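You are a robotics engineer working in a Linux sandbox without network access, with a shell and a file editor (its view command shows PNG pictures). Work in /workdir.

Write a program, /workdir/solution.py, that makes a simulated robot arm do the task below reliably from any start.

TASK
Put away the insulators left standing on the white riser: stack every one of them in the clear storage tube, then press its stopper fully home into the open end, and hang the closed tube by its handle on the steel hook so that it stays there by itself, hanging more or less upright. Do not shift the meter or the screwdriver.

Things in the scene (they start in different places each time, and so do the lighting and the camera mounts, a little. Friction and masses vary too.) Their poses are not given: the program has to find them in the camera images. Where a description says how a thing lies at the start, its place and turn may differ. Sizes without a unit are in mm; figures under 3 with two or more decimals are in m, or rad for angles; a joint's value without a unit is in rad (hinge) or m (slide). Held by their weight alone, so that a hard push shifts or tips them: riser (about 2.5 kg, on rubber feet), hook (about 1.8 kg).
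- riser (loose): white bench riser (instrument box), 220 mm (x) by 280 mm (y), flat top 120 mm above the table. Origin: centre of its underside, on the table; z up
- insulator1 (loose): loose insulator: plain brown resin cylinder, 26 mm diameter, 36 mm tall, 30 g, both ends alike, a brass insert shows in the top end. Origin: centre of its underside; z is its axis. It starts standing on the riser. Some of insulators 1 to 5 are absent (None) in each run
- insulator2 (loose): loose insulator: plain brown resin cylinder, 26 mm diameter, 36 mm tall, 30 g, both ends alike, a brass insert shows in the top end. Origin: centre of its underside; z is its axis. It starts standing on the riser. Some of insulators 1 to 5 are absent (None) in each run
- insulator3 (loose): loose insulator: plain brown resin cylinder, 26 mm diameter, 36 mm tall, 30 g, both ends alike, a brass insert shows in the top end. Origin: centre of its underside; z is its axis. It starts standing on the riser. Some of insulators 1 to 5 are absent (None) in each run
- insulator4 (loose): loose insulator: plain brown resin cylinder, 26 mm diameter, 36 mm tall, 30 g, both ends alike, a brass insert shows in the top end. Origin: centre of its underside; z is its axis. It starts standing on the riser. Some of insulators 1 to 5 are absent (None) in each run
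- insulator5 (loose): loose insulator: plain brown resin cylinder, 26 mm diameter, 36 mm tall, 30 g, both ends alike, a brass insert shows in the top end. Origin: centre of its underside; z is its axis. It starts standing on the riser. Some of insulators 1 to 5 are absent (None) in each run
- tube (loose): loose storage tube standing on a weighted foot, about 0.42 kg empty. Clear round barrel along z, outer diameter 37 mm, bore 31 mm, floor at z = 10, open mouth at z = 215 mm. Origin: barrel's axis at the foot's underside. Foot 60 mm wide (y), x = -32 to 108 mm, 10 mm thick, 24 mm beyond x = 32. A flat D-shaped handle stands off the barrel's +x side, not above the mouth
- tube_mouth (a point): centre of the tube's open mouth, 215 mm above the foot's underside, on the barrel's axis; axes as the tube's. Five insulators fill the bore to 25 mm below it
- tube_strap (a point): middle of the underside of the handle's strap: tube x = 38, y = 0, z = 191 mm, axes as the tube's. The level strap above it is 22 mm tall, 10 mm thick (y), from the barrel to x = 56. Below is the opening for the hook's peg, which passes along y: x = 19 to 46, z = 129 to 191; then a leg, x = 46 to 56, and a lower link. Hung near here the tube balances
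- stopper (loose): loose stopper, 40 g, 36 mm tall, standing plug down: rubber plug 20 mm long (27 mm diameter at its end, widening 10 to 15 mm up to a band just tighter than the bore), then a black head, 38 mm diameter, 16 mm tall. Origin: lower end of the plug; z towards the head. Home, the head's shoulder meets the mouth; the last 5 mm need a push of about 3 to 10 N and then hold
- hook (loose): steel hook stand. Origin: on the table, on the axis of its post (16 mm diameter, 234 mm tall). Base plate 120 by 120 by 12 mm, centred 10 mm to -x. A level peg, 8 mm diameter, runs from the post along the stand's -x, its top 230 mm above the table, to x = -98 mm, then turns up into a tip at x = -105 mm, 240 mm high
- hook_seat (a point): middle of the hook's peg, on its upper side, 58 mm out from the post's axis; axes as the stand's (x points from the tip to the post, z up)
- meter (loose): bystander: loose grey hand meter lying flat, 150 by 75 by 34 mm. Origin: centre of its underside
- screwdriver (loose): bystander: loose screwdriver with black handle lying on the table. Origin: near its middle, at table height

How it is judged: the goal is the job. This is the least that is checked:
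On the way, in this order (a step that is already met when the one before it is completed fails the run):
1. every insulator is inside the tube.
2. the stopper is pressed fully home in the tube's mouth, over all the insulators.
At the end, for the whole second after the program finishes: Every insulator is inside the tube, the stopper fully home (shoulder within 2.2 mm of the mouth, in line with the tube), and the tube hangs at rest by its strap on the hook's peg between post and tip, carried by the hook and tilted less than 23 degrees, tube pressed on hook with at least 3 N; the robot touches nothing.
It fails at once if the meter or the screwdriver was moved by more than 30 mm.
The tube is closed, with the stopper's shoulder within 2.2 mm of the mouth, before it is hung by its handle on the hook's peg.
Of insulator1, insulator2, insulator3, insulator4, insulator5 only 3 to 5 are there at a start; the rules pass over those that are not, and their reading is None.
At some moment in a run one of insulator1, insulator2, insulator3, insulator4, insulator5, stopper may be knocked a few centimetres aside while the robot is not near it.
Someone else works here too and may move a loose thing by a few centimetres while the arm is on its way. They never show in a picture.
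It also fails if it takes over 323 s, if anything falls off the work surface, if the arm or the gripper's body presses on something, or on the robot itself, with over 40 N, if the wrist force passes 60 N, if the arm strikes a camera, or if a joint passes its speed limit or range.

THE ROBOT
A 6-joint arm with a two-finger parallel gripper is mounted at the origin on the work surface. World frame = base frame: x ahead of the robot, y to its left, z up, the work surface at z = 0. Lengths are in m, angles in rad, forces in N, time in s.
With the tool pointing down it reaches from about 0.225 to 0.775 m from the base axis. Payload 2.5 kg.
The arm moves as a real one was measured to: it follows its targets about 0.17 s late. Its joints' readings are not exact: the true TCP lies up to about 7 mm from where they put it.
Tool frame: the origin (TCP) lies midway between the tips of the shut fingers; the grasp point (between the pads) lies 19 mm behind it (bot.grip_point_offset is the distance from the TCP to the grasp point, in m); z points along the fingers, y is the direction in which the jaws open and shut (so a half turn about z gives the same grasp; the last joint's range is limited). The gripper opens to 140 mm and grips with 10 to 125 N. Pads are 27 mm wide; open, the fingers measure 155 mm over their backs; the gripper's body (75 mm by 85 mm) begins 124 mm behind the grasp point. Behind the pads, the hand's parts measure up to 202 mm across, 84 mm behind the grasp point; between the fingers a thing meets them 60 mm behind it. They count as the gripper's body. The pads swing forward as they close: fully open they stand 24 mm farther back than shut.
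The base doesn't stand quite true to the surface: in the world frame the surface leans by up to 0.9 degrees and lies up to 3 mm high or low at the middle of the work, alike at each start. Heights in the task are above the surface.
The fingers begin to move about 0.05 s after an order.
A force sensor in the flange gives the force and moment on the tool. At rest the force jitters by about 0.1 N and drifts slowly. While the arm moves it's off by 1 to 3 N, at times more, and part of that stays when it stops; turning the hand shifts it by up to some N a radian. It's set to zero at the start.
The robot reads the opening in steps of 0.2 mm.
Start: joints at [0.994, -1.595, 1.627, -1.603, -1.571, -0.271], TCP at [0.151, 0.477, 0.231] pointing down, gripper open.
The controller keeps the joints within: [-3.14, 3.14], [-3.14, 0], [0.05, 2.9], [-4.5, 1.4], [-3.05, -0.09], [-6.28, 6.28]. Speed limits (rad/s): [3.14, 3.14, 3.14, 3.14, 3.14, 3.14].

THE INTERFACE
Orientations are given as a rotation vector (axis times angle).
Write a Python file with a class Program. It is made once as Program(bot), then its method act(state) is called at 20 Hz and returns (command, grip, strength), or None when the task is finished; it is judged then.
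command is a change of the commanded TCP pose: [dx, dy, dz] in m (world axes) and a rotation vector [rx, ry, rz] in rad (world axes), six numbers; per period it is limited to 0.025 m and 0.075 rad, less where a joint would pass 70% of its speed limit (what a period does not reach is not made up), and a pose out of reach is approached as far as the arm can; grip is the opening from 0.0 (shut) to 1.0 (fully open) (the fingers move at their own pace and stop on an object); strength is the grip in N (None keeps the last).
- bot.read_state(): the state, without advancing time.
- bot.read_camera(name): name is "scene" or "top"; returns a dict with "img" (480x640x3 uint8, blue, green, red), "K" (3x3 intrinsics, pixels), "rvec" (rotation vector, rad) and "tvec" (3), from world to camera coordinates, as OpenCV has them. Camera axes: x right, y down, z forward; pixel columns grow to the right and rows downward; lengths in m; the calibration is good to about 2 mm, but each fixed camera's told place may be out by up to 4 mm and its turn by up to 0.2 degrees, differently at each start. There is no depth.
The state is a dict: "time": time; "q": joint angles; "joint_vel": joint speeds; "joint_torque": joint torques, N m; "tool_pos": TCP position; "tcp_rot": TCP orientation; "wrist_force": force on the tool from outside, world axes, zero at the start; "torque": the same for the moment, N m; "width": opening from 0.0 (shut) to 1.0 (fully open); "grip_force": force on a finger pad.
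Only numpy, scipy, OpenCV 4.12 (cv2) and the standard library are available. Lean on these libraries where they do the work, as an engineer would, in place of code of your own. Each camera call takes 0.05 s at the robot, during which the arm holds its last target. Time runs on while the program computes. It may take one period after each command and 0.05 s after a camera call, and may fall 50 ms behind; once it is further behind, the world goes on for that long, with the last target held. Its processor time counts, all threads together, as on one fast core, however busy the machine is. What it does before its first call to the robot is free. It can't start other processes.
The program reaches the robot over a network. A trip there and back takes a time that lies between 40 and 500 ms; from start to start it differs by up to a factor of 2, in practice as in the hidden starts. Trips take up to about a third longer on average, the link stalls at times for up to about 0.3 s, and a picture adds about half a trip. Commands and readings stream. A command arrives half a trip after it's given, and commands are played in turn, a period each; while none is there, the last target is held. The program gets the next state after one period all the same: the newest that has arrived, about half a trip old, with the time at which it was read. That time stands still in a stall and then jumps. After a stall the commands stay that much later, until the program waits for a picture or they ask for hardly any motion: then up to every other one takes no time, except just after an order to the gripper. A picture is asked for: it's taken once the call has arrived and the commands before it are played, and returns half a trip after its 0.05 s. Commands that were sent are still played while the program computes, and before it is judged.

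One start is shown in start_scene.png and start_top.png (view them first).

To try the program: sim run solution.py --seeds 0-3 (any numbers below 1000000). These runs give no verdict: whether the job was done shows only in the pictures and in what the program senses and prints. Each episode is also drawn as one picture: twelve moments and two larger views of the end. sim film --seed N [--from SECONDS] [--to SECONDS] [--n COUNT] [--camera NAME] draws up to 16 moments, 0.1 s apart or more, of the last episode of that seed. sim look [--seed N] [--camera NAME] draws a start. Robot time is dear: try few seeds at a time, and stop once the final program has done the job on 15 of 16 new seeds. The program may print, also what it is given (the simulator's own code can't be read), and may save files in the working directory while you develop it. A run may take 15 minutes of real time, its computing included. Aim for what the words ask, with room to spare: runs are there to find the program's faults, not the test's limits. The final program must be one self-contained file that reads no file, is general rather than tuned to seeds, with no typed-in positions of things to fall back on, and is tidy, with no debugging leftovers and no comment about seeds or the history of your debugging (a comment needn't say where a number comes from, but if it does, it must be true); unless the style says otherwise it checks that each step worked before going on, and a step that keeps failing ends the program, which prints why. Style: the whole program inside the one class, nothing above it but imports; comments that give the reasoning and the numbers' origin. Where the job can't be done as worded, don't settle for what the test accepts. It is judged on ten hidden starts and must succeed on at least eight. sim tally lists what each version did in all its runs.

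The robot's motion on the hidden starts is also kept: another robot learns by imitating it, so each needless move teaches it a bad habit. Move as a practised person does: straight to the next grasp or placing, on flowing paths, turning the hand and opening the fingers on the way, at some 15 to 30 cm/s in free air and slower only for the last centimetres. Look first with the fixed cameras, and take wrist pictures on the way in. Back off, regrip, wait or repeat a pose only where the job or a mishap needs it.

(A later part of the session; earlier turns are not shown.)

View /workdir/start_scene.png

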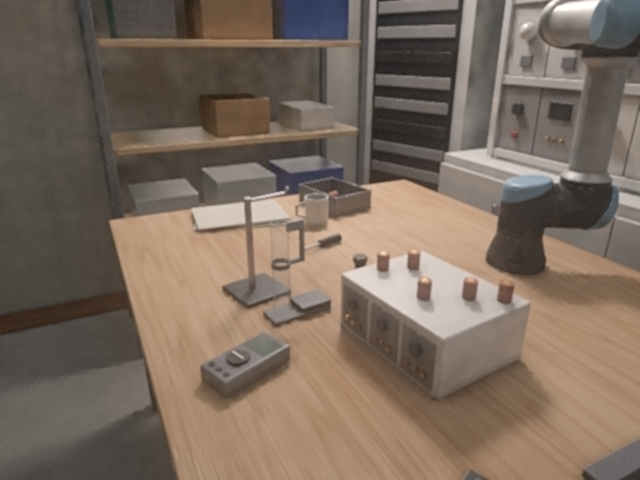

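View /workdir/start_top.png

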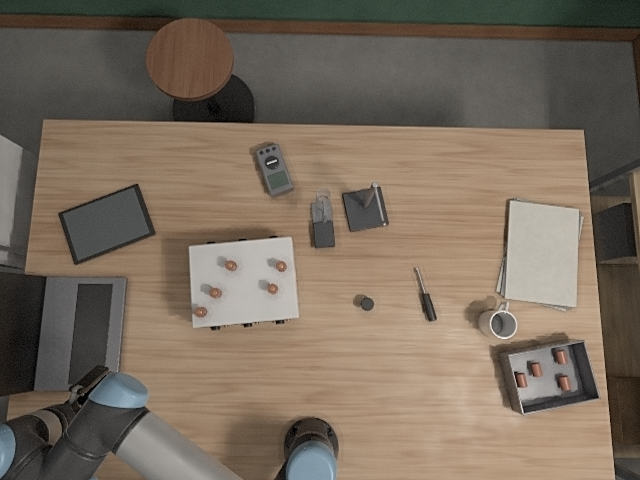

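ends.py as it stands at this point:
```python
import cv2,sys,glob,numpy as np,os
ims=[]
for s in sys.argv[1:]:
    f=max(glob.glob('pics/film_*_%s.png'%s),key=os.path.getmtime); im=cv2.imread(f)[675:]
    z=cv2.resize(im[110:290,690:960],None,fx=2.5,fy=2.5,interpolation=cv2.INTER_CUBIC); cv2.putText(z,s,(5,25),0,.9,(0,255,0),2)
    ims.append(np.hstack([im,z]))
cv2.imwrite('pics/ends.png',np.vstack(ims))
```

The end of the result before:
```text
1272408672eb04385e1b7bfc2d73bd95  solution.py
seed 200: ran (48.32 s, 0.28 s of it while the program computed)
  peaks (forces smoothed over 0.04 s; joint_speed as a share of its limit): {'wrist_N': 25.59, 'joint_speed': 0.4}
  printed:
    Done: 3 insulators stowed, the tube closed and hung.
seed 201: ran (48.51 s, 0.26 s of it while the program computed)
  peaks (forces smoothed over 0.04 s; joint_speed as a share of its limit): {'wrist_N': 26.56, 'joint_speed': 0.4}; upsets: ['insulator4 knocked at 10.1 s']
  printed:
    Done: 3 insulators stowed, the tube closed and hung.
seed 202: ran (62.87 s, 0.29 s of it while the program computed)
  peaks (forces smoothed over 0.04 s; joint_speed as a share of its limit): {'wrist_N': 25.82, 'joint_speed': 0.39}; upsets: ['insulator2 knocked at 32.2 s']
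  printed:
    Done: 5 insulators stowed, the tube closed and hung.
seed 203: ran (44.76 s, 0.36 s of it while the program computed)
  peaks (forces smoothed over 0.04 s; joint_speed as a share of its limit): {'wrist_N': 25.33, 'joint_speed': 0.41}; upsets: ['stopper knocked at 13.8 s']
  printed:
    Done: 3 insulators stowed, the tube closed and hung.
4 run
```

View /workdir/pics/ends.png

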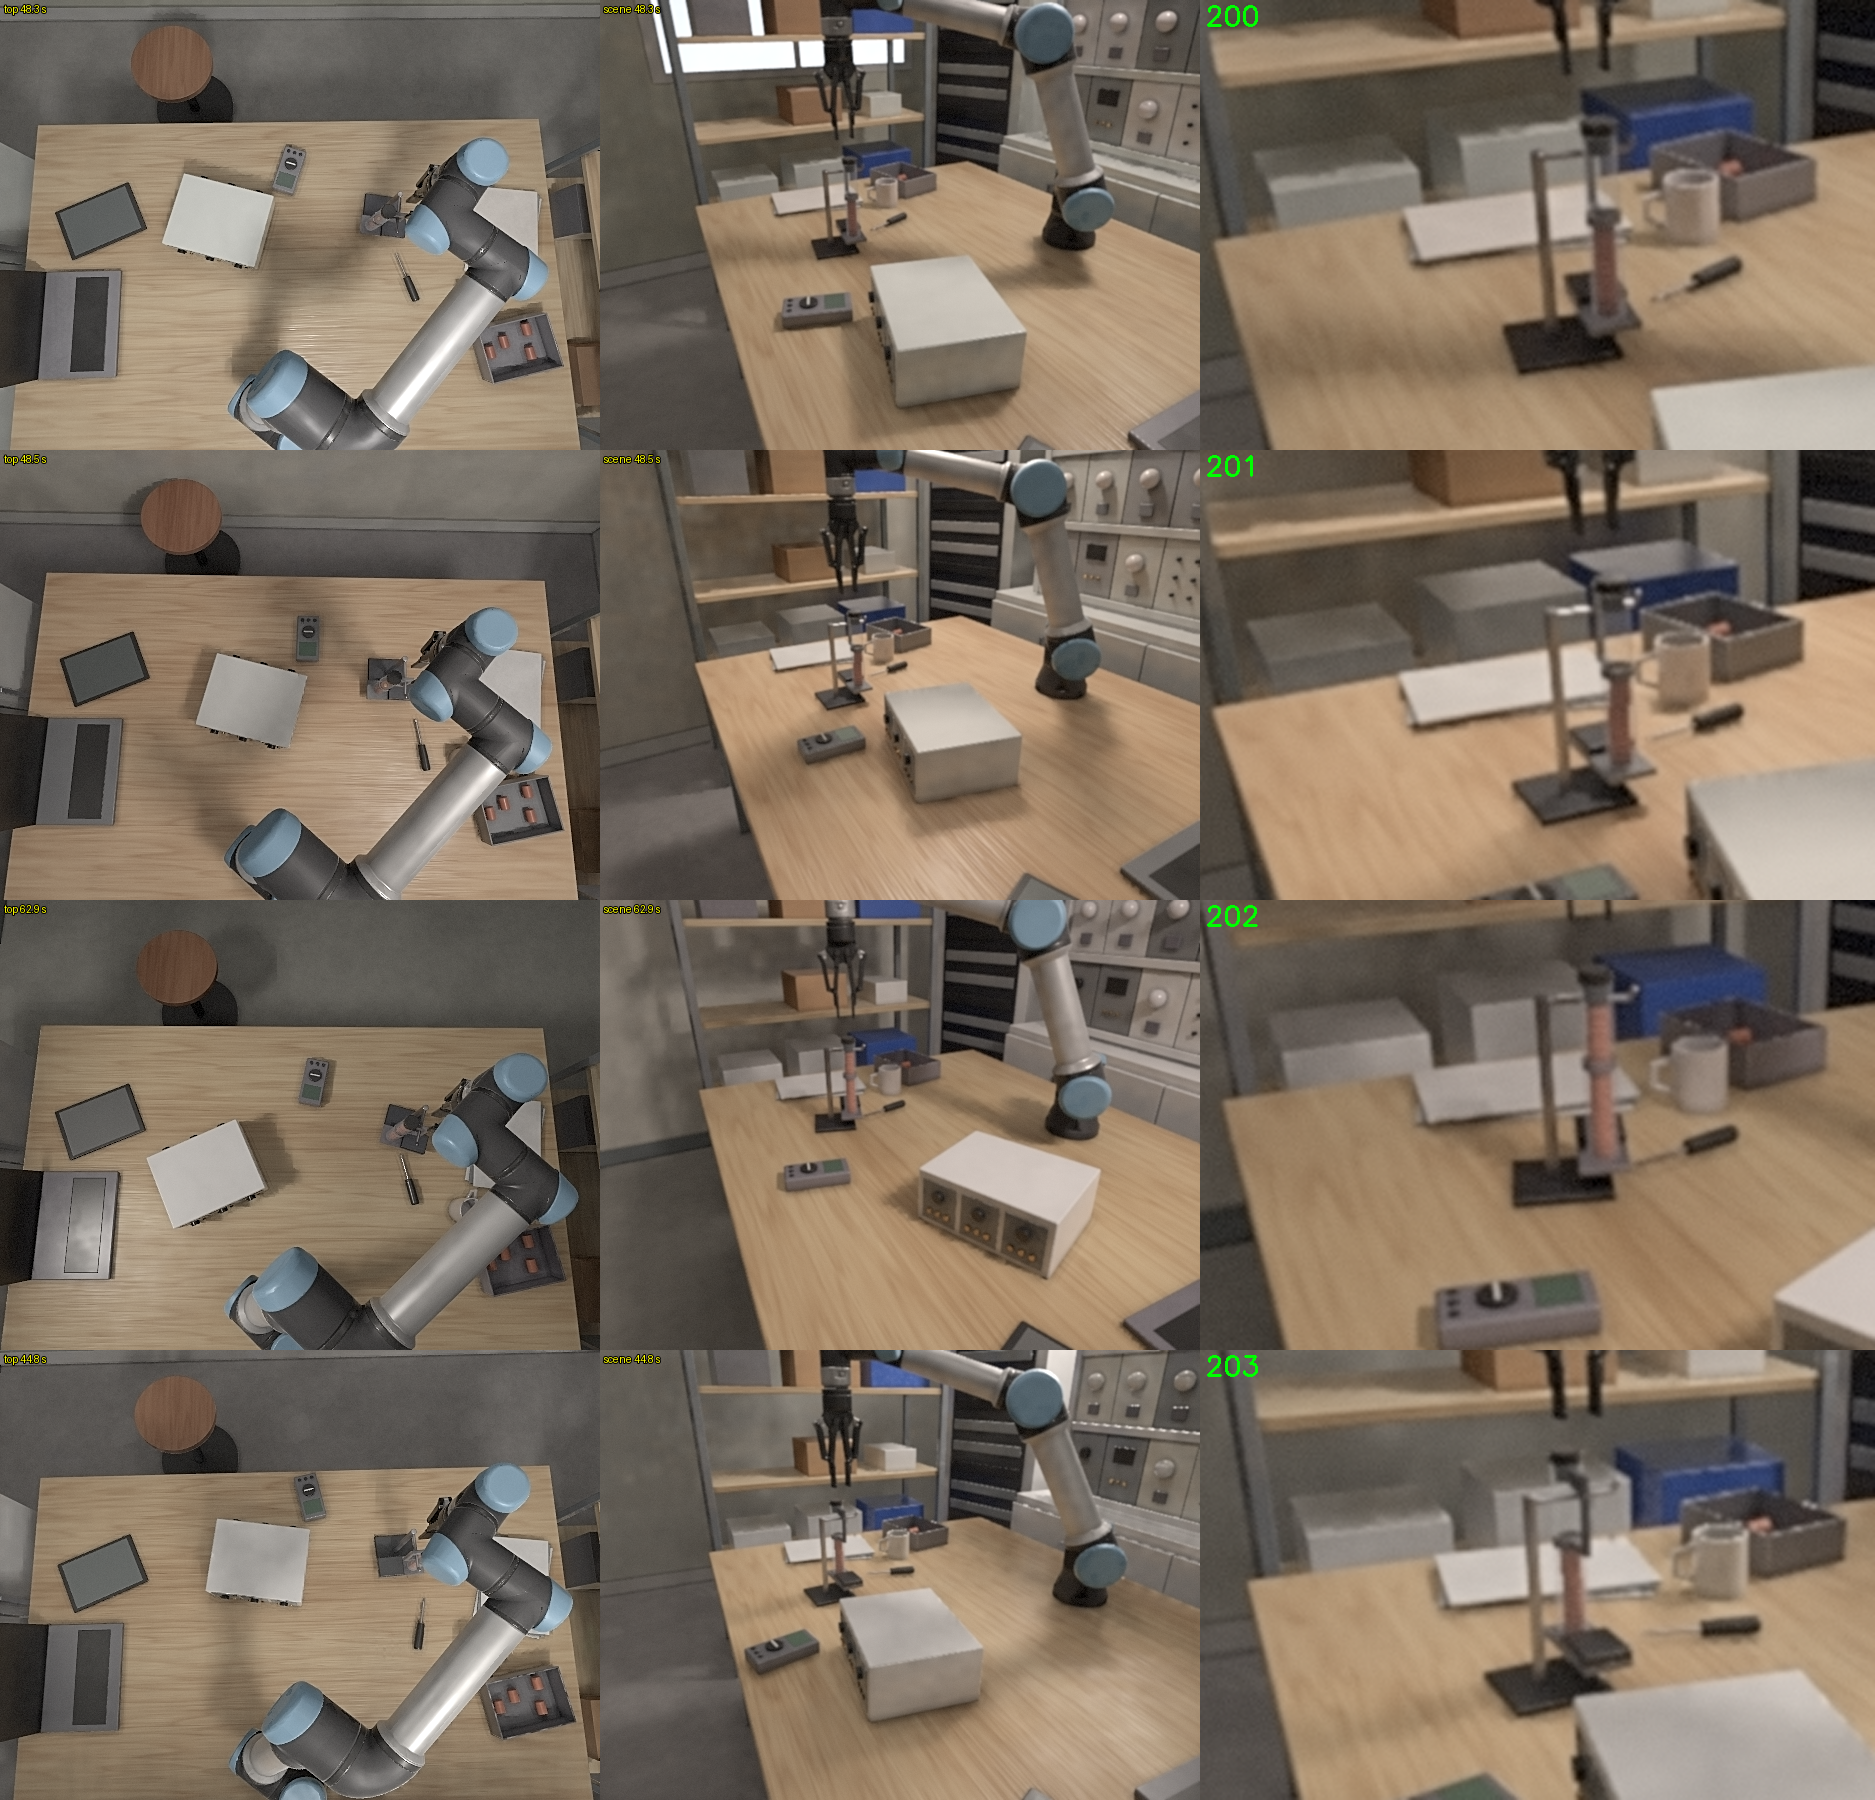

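```bash
cd /workdir && sim run solution.py --seeds 204-207 | grep -v drawn; python3 ends.py 204 205 206 207
```

View /workdir/pics/ends.png

```text
seed 204: ran (51.32 s, 0.24 s of it while the program computed)
  peaks (forces smoothed over 0.04 s; joint_speed as a share of its limit): {'wrist_N': 29.53, 'joint_speed': 0.31}; upsets: ['insulator2 knocked at 22.3 s']
  printed:
    Done: 4 insulators stowed, the tube closed and hung.
seed 205: ran (45.29 s, 0.23 s of it while the program computed)
  peaks (forces smoothed over 0.04 s; joint_speed as a share of its limit): {'wrist_N': 27.06, 'joint_speed': 0.39}; upsets: ['insulator1 knocked at 12.8 s']
  printed:
    Done: 3 insulators stowed, the tube closed and hung.
seed 206: ran (63.86 s, 0.24 s of it while the program computed)
  peaks (forces smoothed over 0.04 s; joint_speed as a share of its limit): {'wrist_N': 29.17, 'joint_speed': 0.4}; upsets: ['insulator4 knocked at 56.1 s']
  printed:
    Done: 4 insulators stowed, the tube closed and hung.
seed 207: ran (51.13 s, 0.21 s of it while the program computed)
  peaks (forces smoothed over 0.04 s; joint_speed as a share of its limit): {'wrist_N': 32.19, 'joint_speed': 0.41}; upsets: ['tube was moved 16 mm at 6.1 s', 'insulator5 knocked at 43.7 s']
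  printed:
    Done: 3 insulators stowed, the tube closed and hung.
4 run
```

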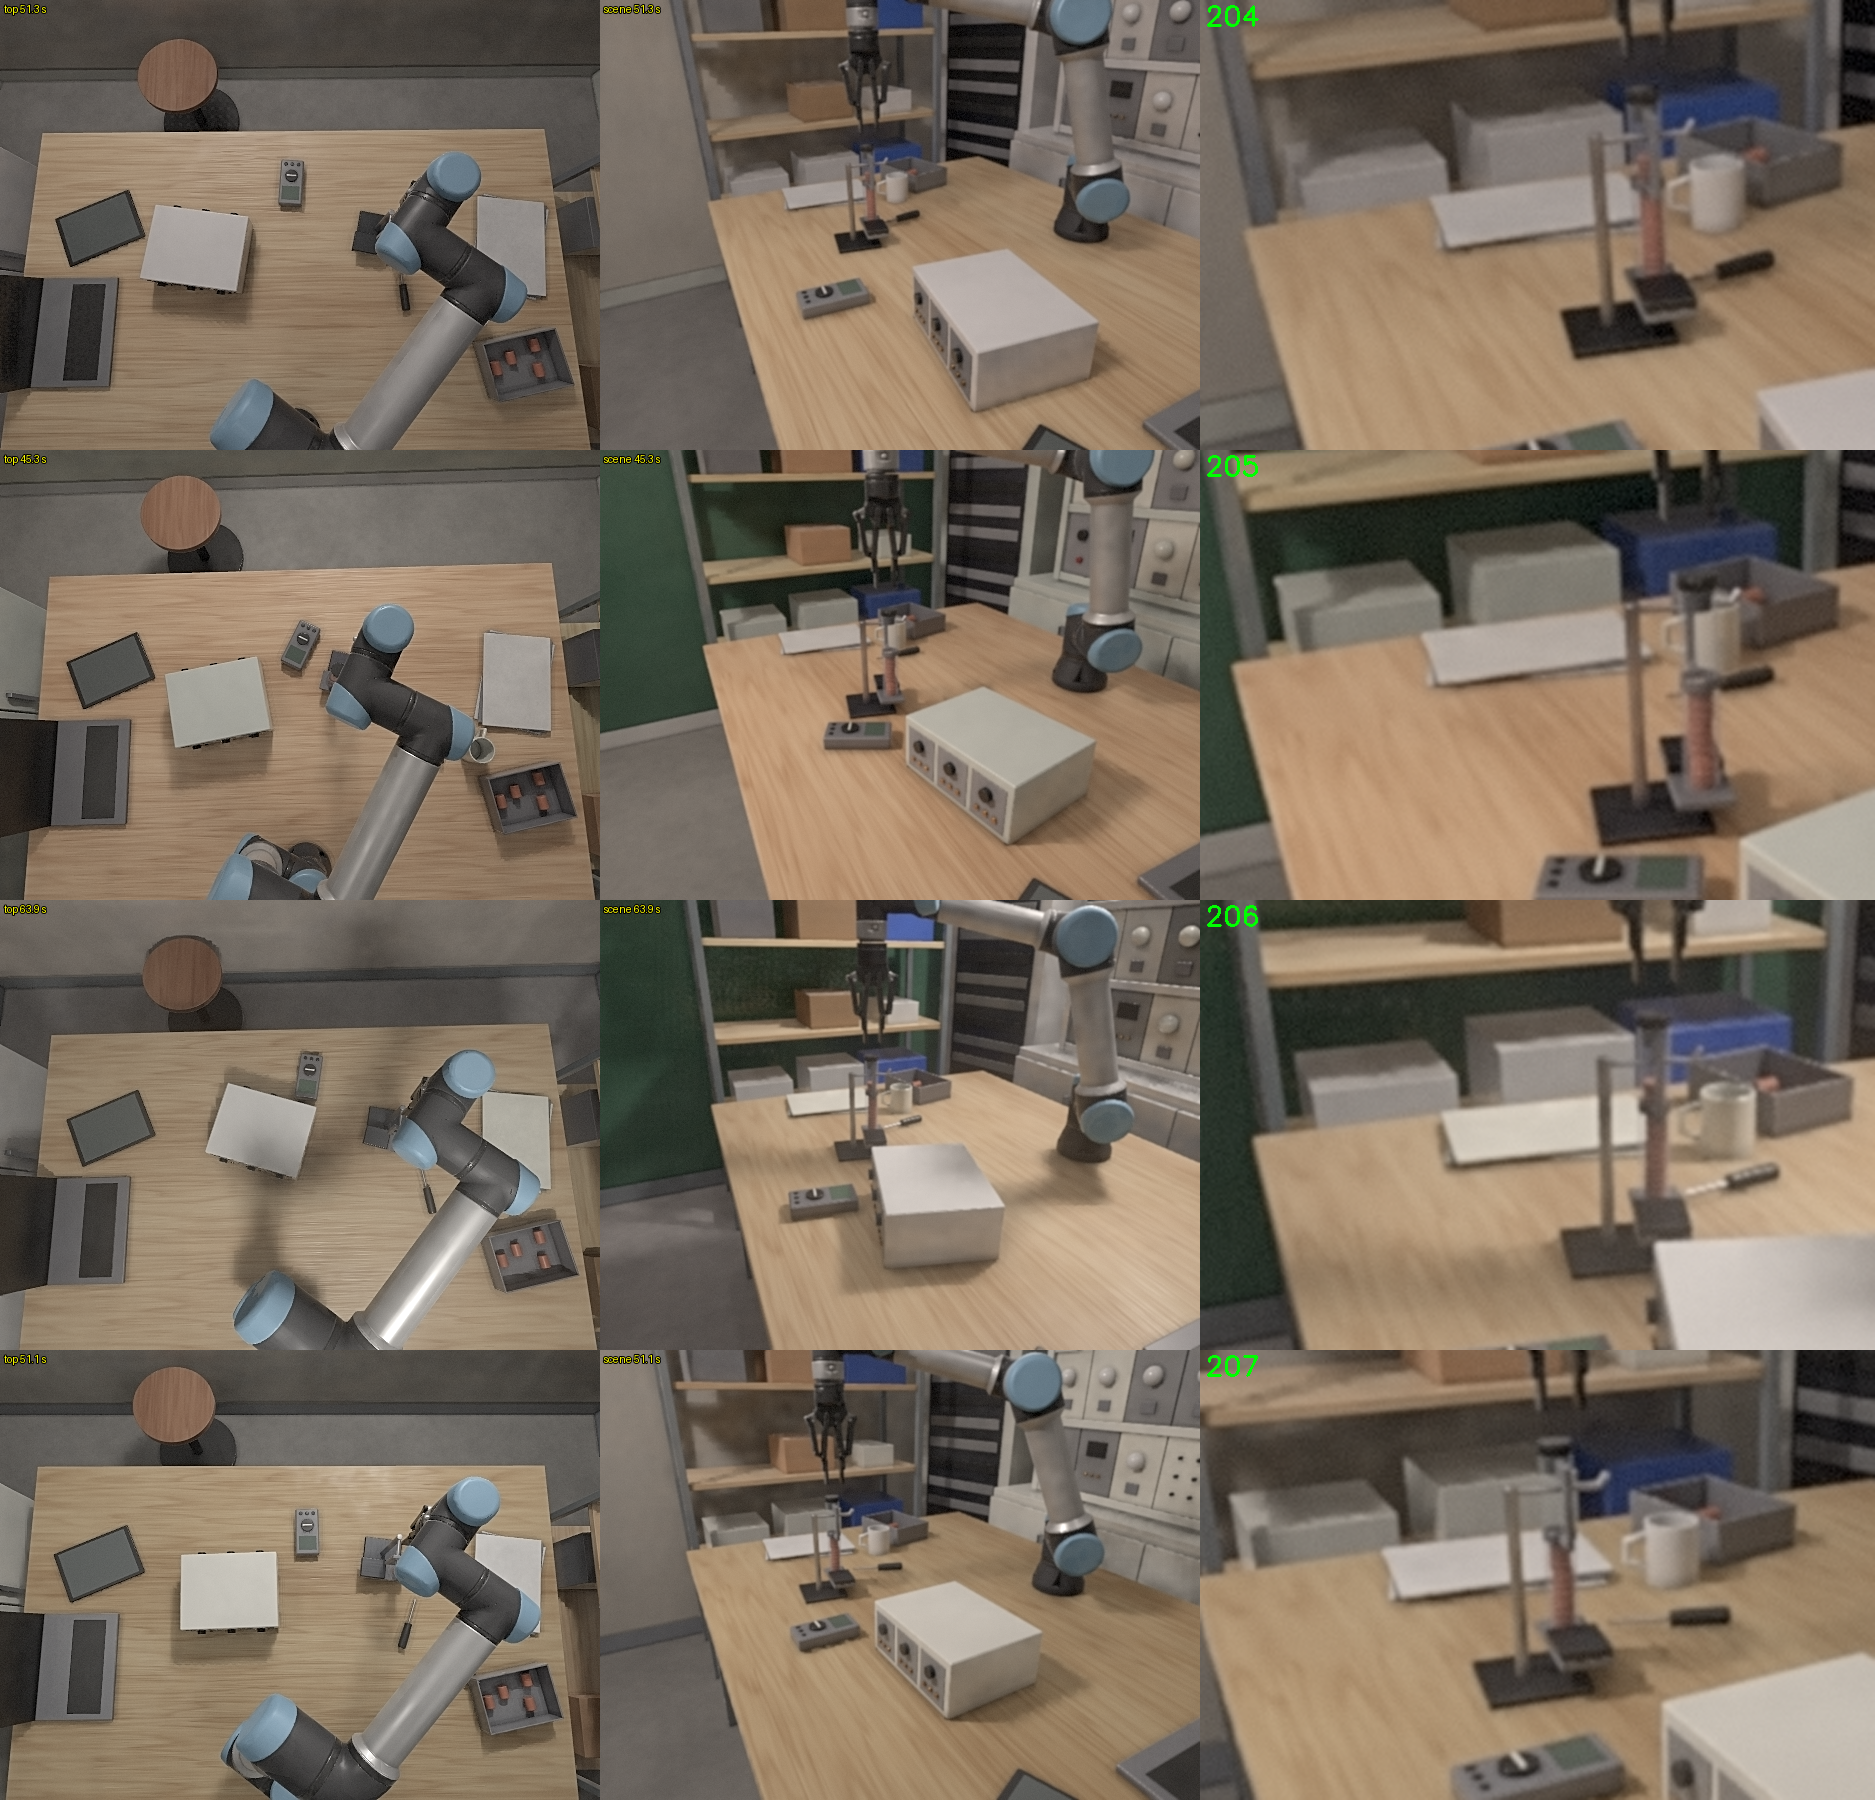

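```bash
cd /workdir && sim run solution.py --seeds 208-211 | grep -v drawn; python3 ends.py 208 209 210 211
```

View /workdir/pics/ends.png

```text
seed 208: ran (54.28 s, 0.17 s of it while the program computed)
  peaks (forces smoothed over 0.04 s; joint_speed as a share of its limit): {'wrist_N': 29.06, 'joint_speed': 0.41}; upsets: ['insulator1 knocked at 31.4 s']
  printed:
    Done: 4 insulators stowed, the tube closed and hung.
seed 209: ran (64.88 s, 0.18 s of it while the program computed)
  peaks (forces smoothed over 0.04 s; joint_speed as a share of its limit): {'wrist_N': 27.27, 'joint_speed': 0.4}
  printed:
    Done: 5 insulators stowed, the tube closed and hung.
seed 210: ran (58.73 s, 0.16 s of it while the program computed)
  peaks (forces smoothed over 0.04 s; joint_speed as a share of its limit): {'wrist_N': 20.68, 'joint_speed': 0.37}; upsets: ['insulator3 knocked at 39.6 s']
  printed:
    Done: 5 insulators stowed, the tube closed and hung.
seed 211: ran (52.12 s, 0.19 s of it while the program computed)
  peaks (forces smoothed over 0.04 s; joint_speed as a share of its limit): {'wrist_N': 27.13, 'joint_speed': 0.41}; upsets: ['tube was moved 22 mm at 3.8 s']
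  printed:
    Done: 3 insulators stowed, the tube closed and hung.
4 run
```

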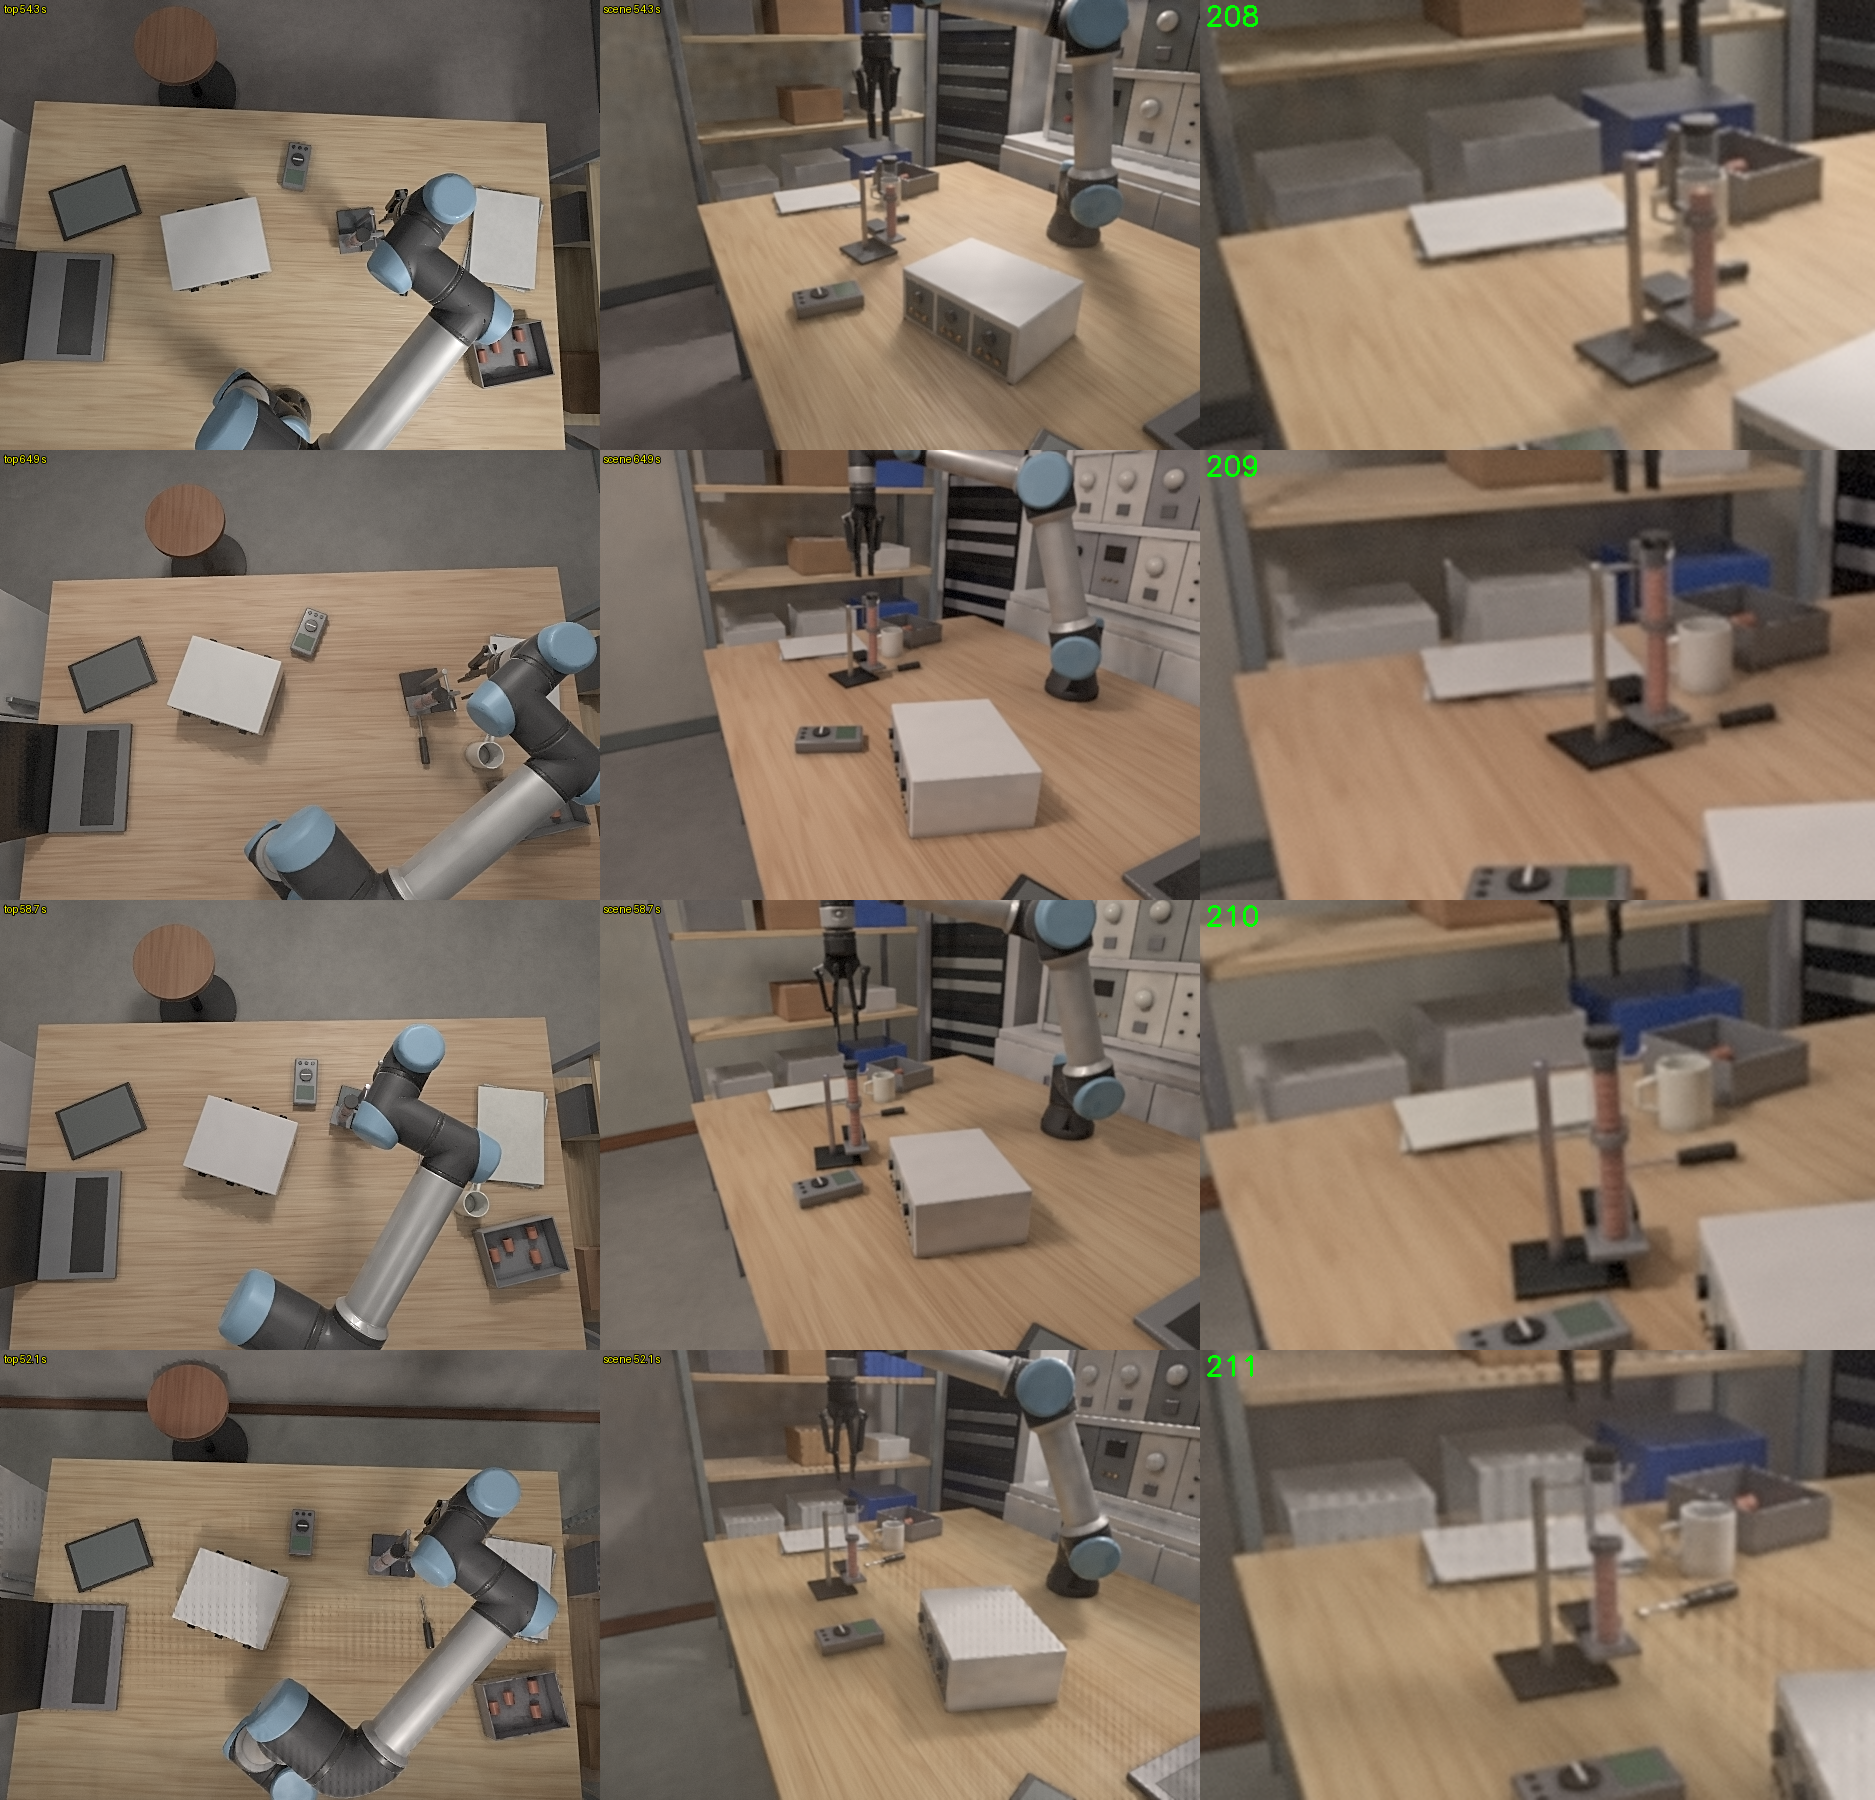

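```bash
cd /workdir && sim run solution.py --seeds 212-215 | grep -v drawn; python3 ends.py 212 213 214 215; sim tally; md5sum solution.py
```

View /workdir/pics/ends.png

```text
seed 212: ran (61.78 s, 0.29 s of it while the program computed)
  peaks (forces smoothed over 0.04 s; joint_speed as a share of its limit): {'wrist_N': 28.2, 'joint_speed': 0.39}
  printed:
    Done: 5 insulators stowed, the tube closed and hung.
seed 213: ran (51.72 s, 0.34 s of it while the program computed)
  peaks (forces smoothed over 0.04 s; joint_speed as a share of its limit): {'wrist_N': 25.09, 'joint_speed': 0.22}
  printed:
    Done: 4 insulators stowed, the tube closed and hung.
seed 214: ran (26.27 s, 0.32 s of it while the program computed)
  peaks (forces smoothed over 0.04 s; joint_speed as a share of its limit): {'wrist_N': 18.79, 'joint_speed': 0.33}; upsets: ['tube was moved 24 mm at 7.7 s', 'stopper knocked at 20.5 s']
  printed:
    Mishap in stowing an insulator: the tube is not to be seen
    Stopped: insulator 1 does not show in the tube
seed 215: ran (47.62 s, 0.26 s of it while the program computed)
  peaks (forces smoothed over 0.04 s; joint_speed as a share of its limit): {'wrist_N': 29.02, 'joint_speed': 0.32}; upsets: ['tube was moved 25 mm at 6.2 s']
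  printed:
    Done: 3 insulators stowed, the tube closed and hung.
4 run
versions 1-2: 25 runs
version 3, dev.py: 1 runs, on seeds 9; peak wrist force 20 N, highest fall 159 mm
version 4, dev_miss.py: 2 runs, on seeds 1-2; peak wrist force 30 N, highest fall 137 mm
version 5, dev_miss.py: 2 runs, on seeds 1-2; peak wrist force 34 N, highest fall 130 mm
version 6, dev_miss.py: 2 runs, on seeds 1-2; peak wrist force 28 N, highest fall 152 mm
version 7, dev_miss.py: 1 runs, on seeds 1; peak wrist force 25 N, highest fall 165 mm
version 8, dev.py: 4 runs, on seeds 30-33; peak wrist force 56 N, highest fall 160 mm
version 9, dev.py: 4 runs, on seeds 30,32,34-35; peak wrist force 29 N, highest fall 164 mm
version 10, dev.py: 4 runs, on seeds 40-43; peak wrist force 29 N, highest fall 167 mm
version 11, dev.py: 4 runs, on seeds 44-47; peak wrist force 31 N, highest fall 165 mm
version 12, dev_fake.py: 2 runs, on seeds 48-49; peak wrist force 29 N, highest fall 150 mm
version 13, solution.py: 8 runs, on seeds 100-107; peak wrist force 30 N, highest fall 165 mm
version 14, solution.py as it stands: 16 runs, on seeds 200-215; peak wrist force 32 N, highest fall 164 mm
1272408672eb04385e1b7bfc2d73bd95  solution.py
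```

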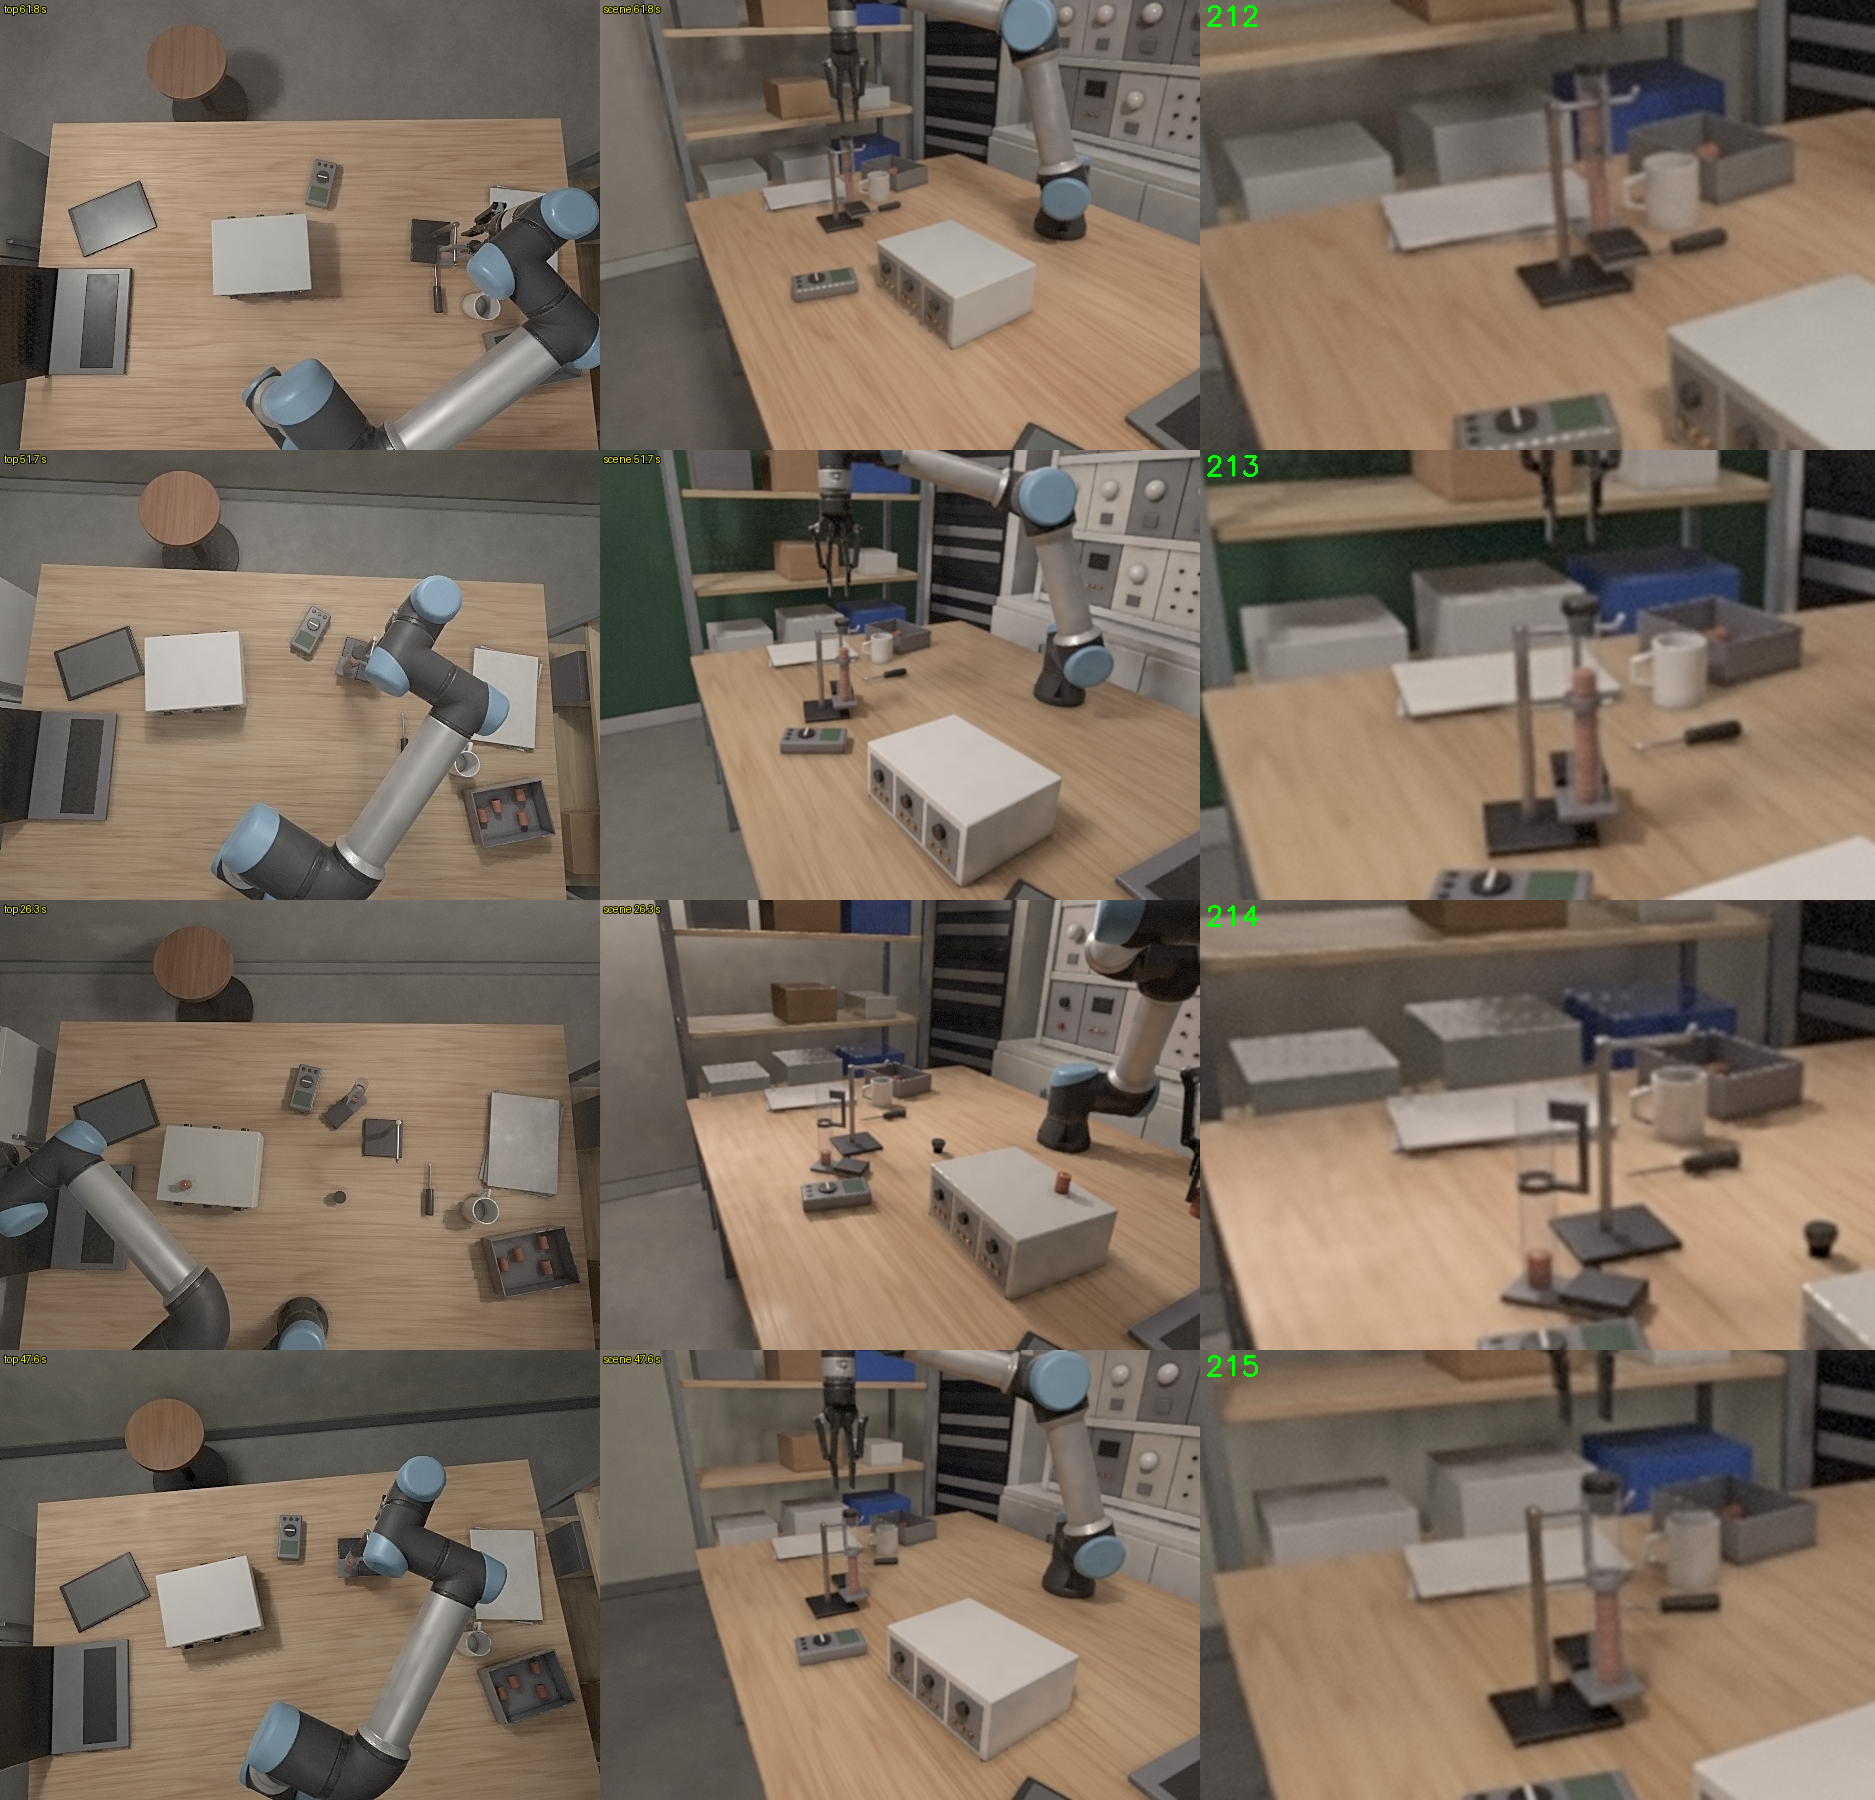

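```bash
cd /workdir && sim film --seed 214 --from 6 --to 26 --n 16 --camera top; sim film --seed 214 --from 6 --to 26 --n 16 --camera scene
```

```text
picture: /workdir/pics/part_10_214.png
picture: /workdir/pics/part_11_214.png
```

View /workdir/pics/part_10_214.png

View /workdir/pics/part_11_214.png

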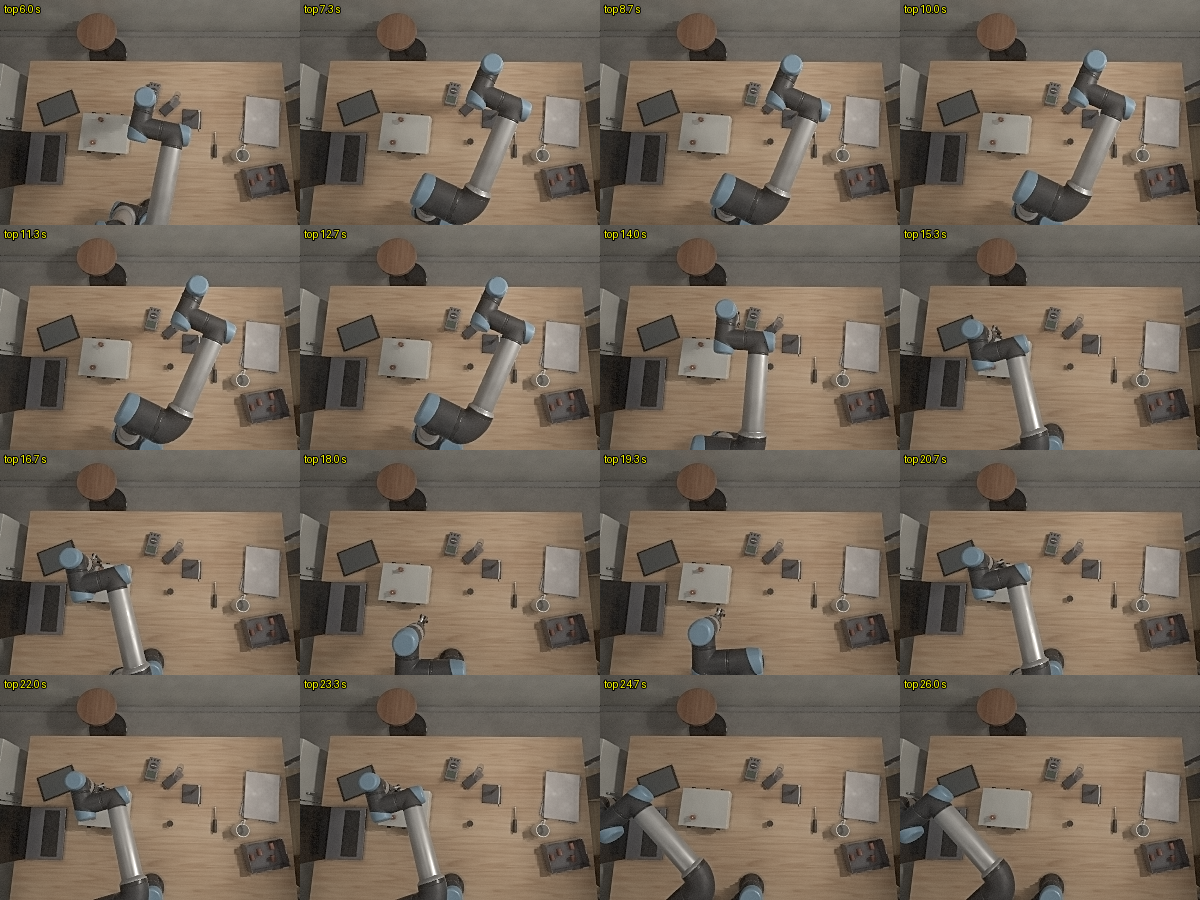

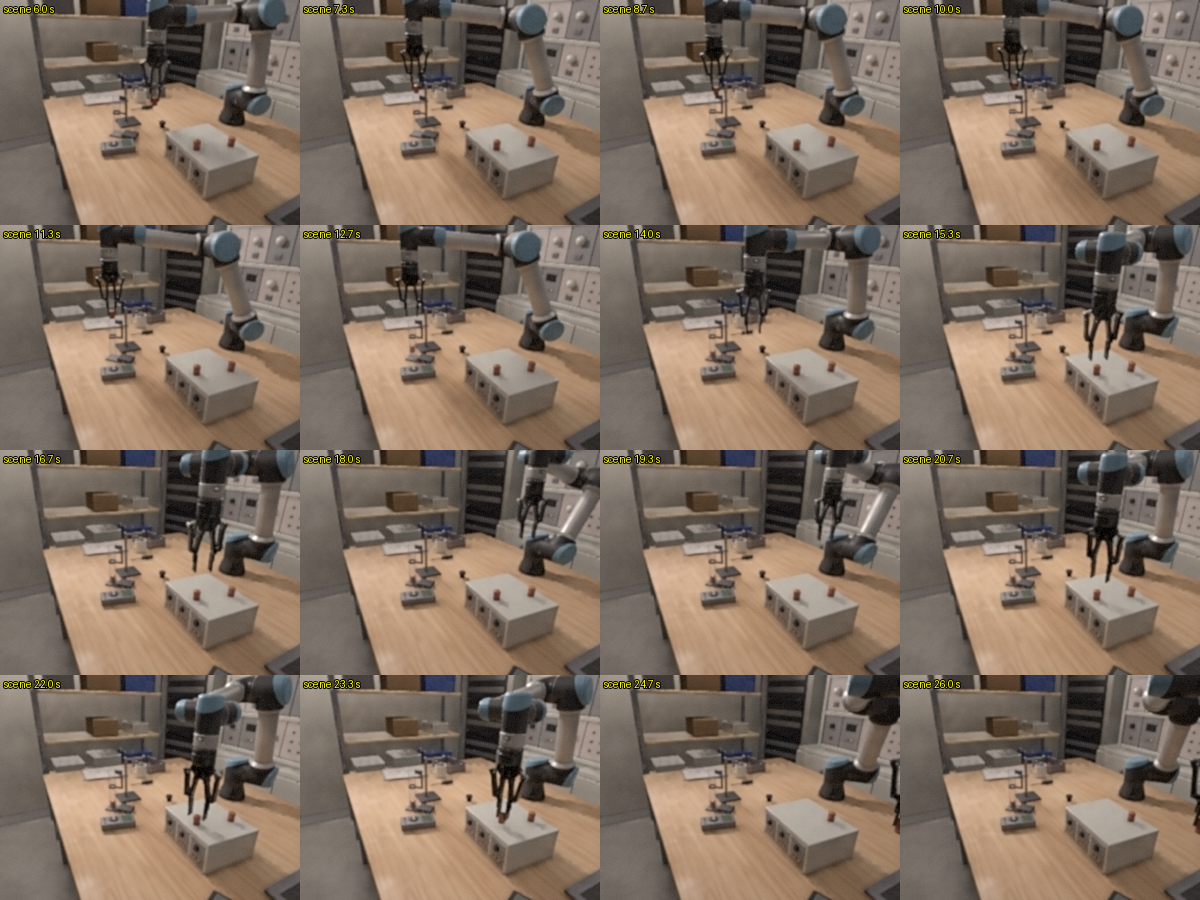

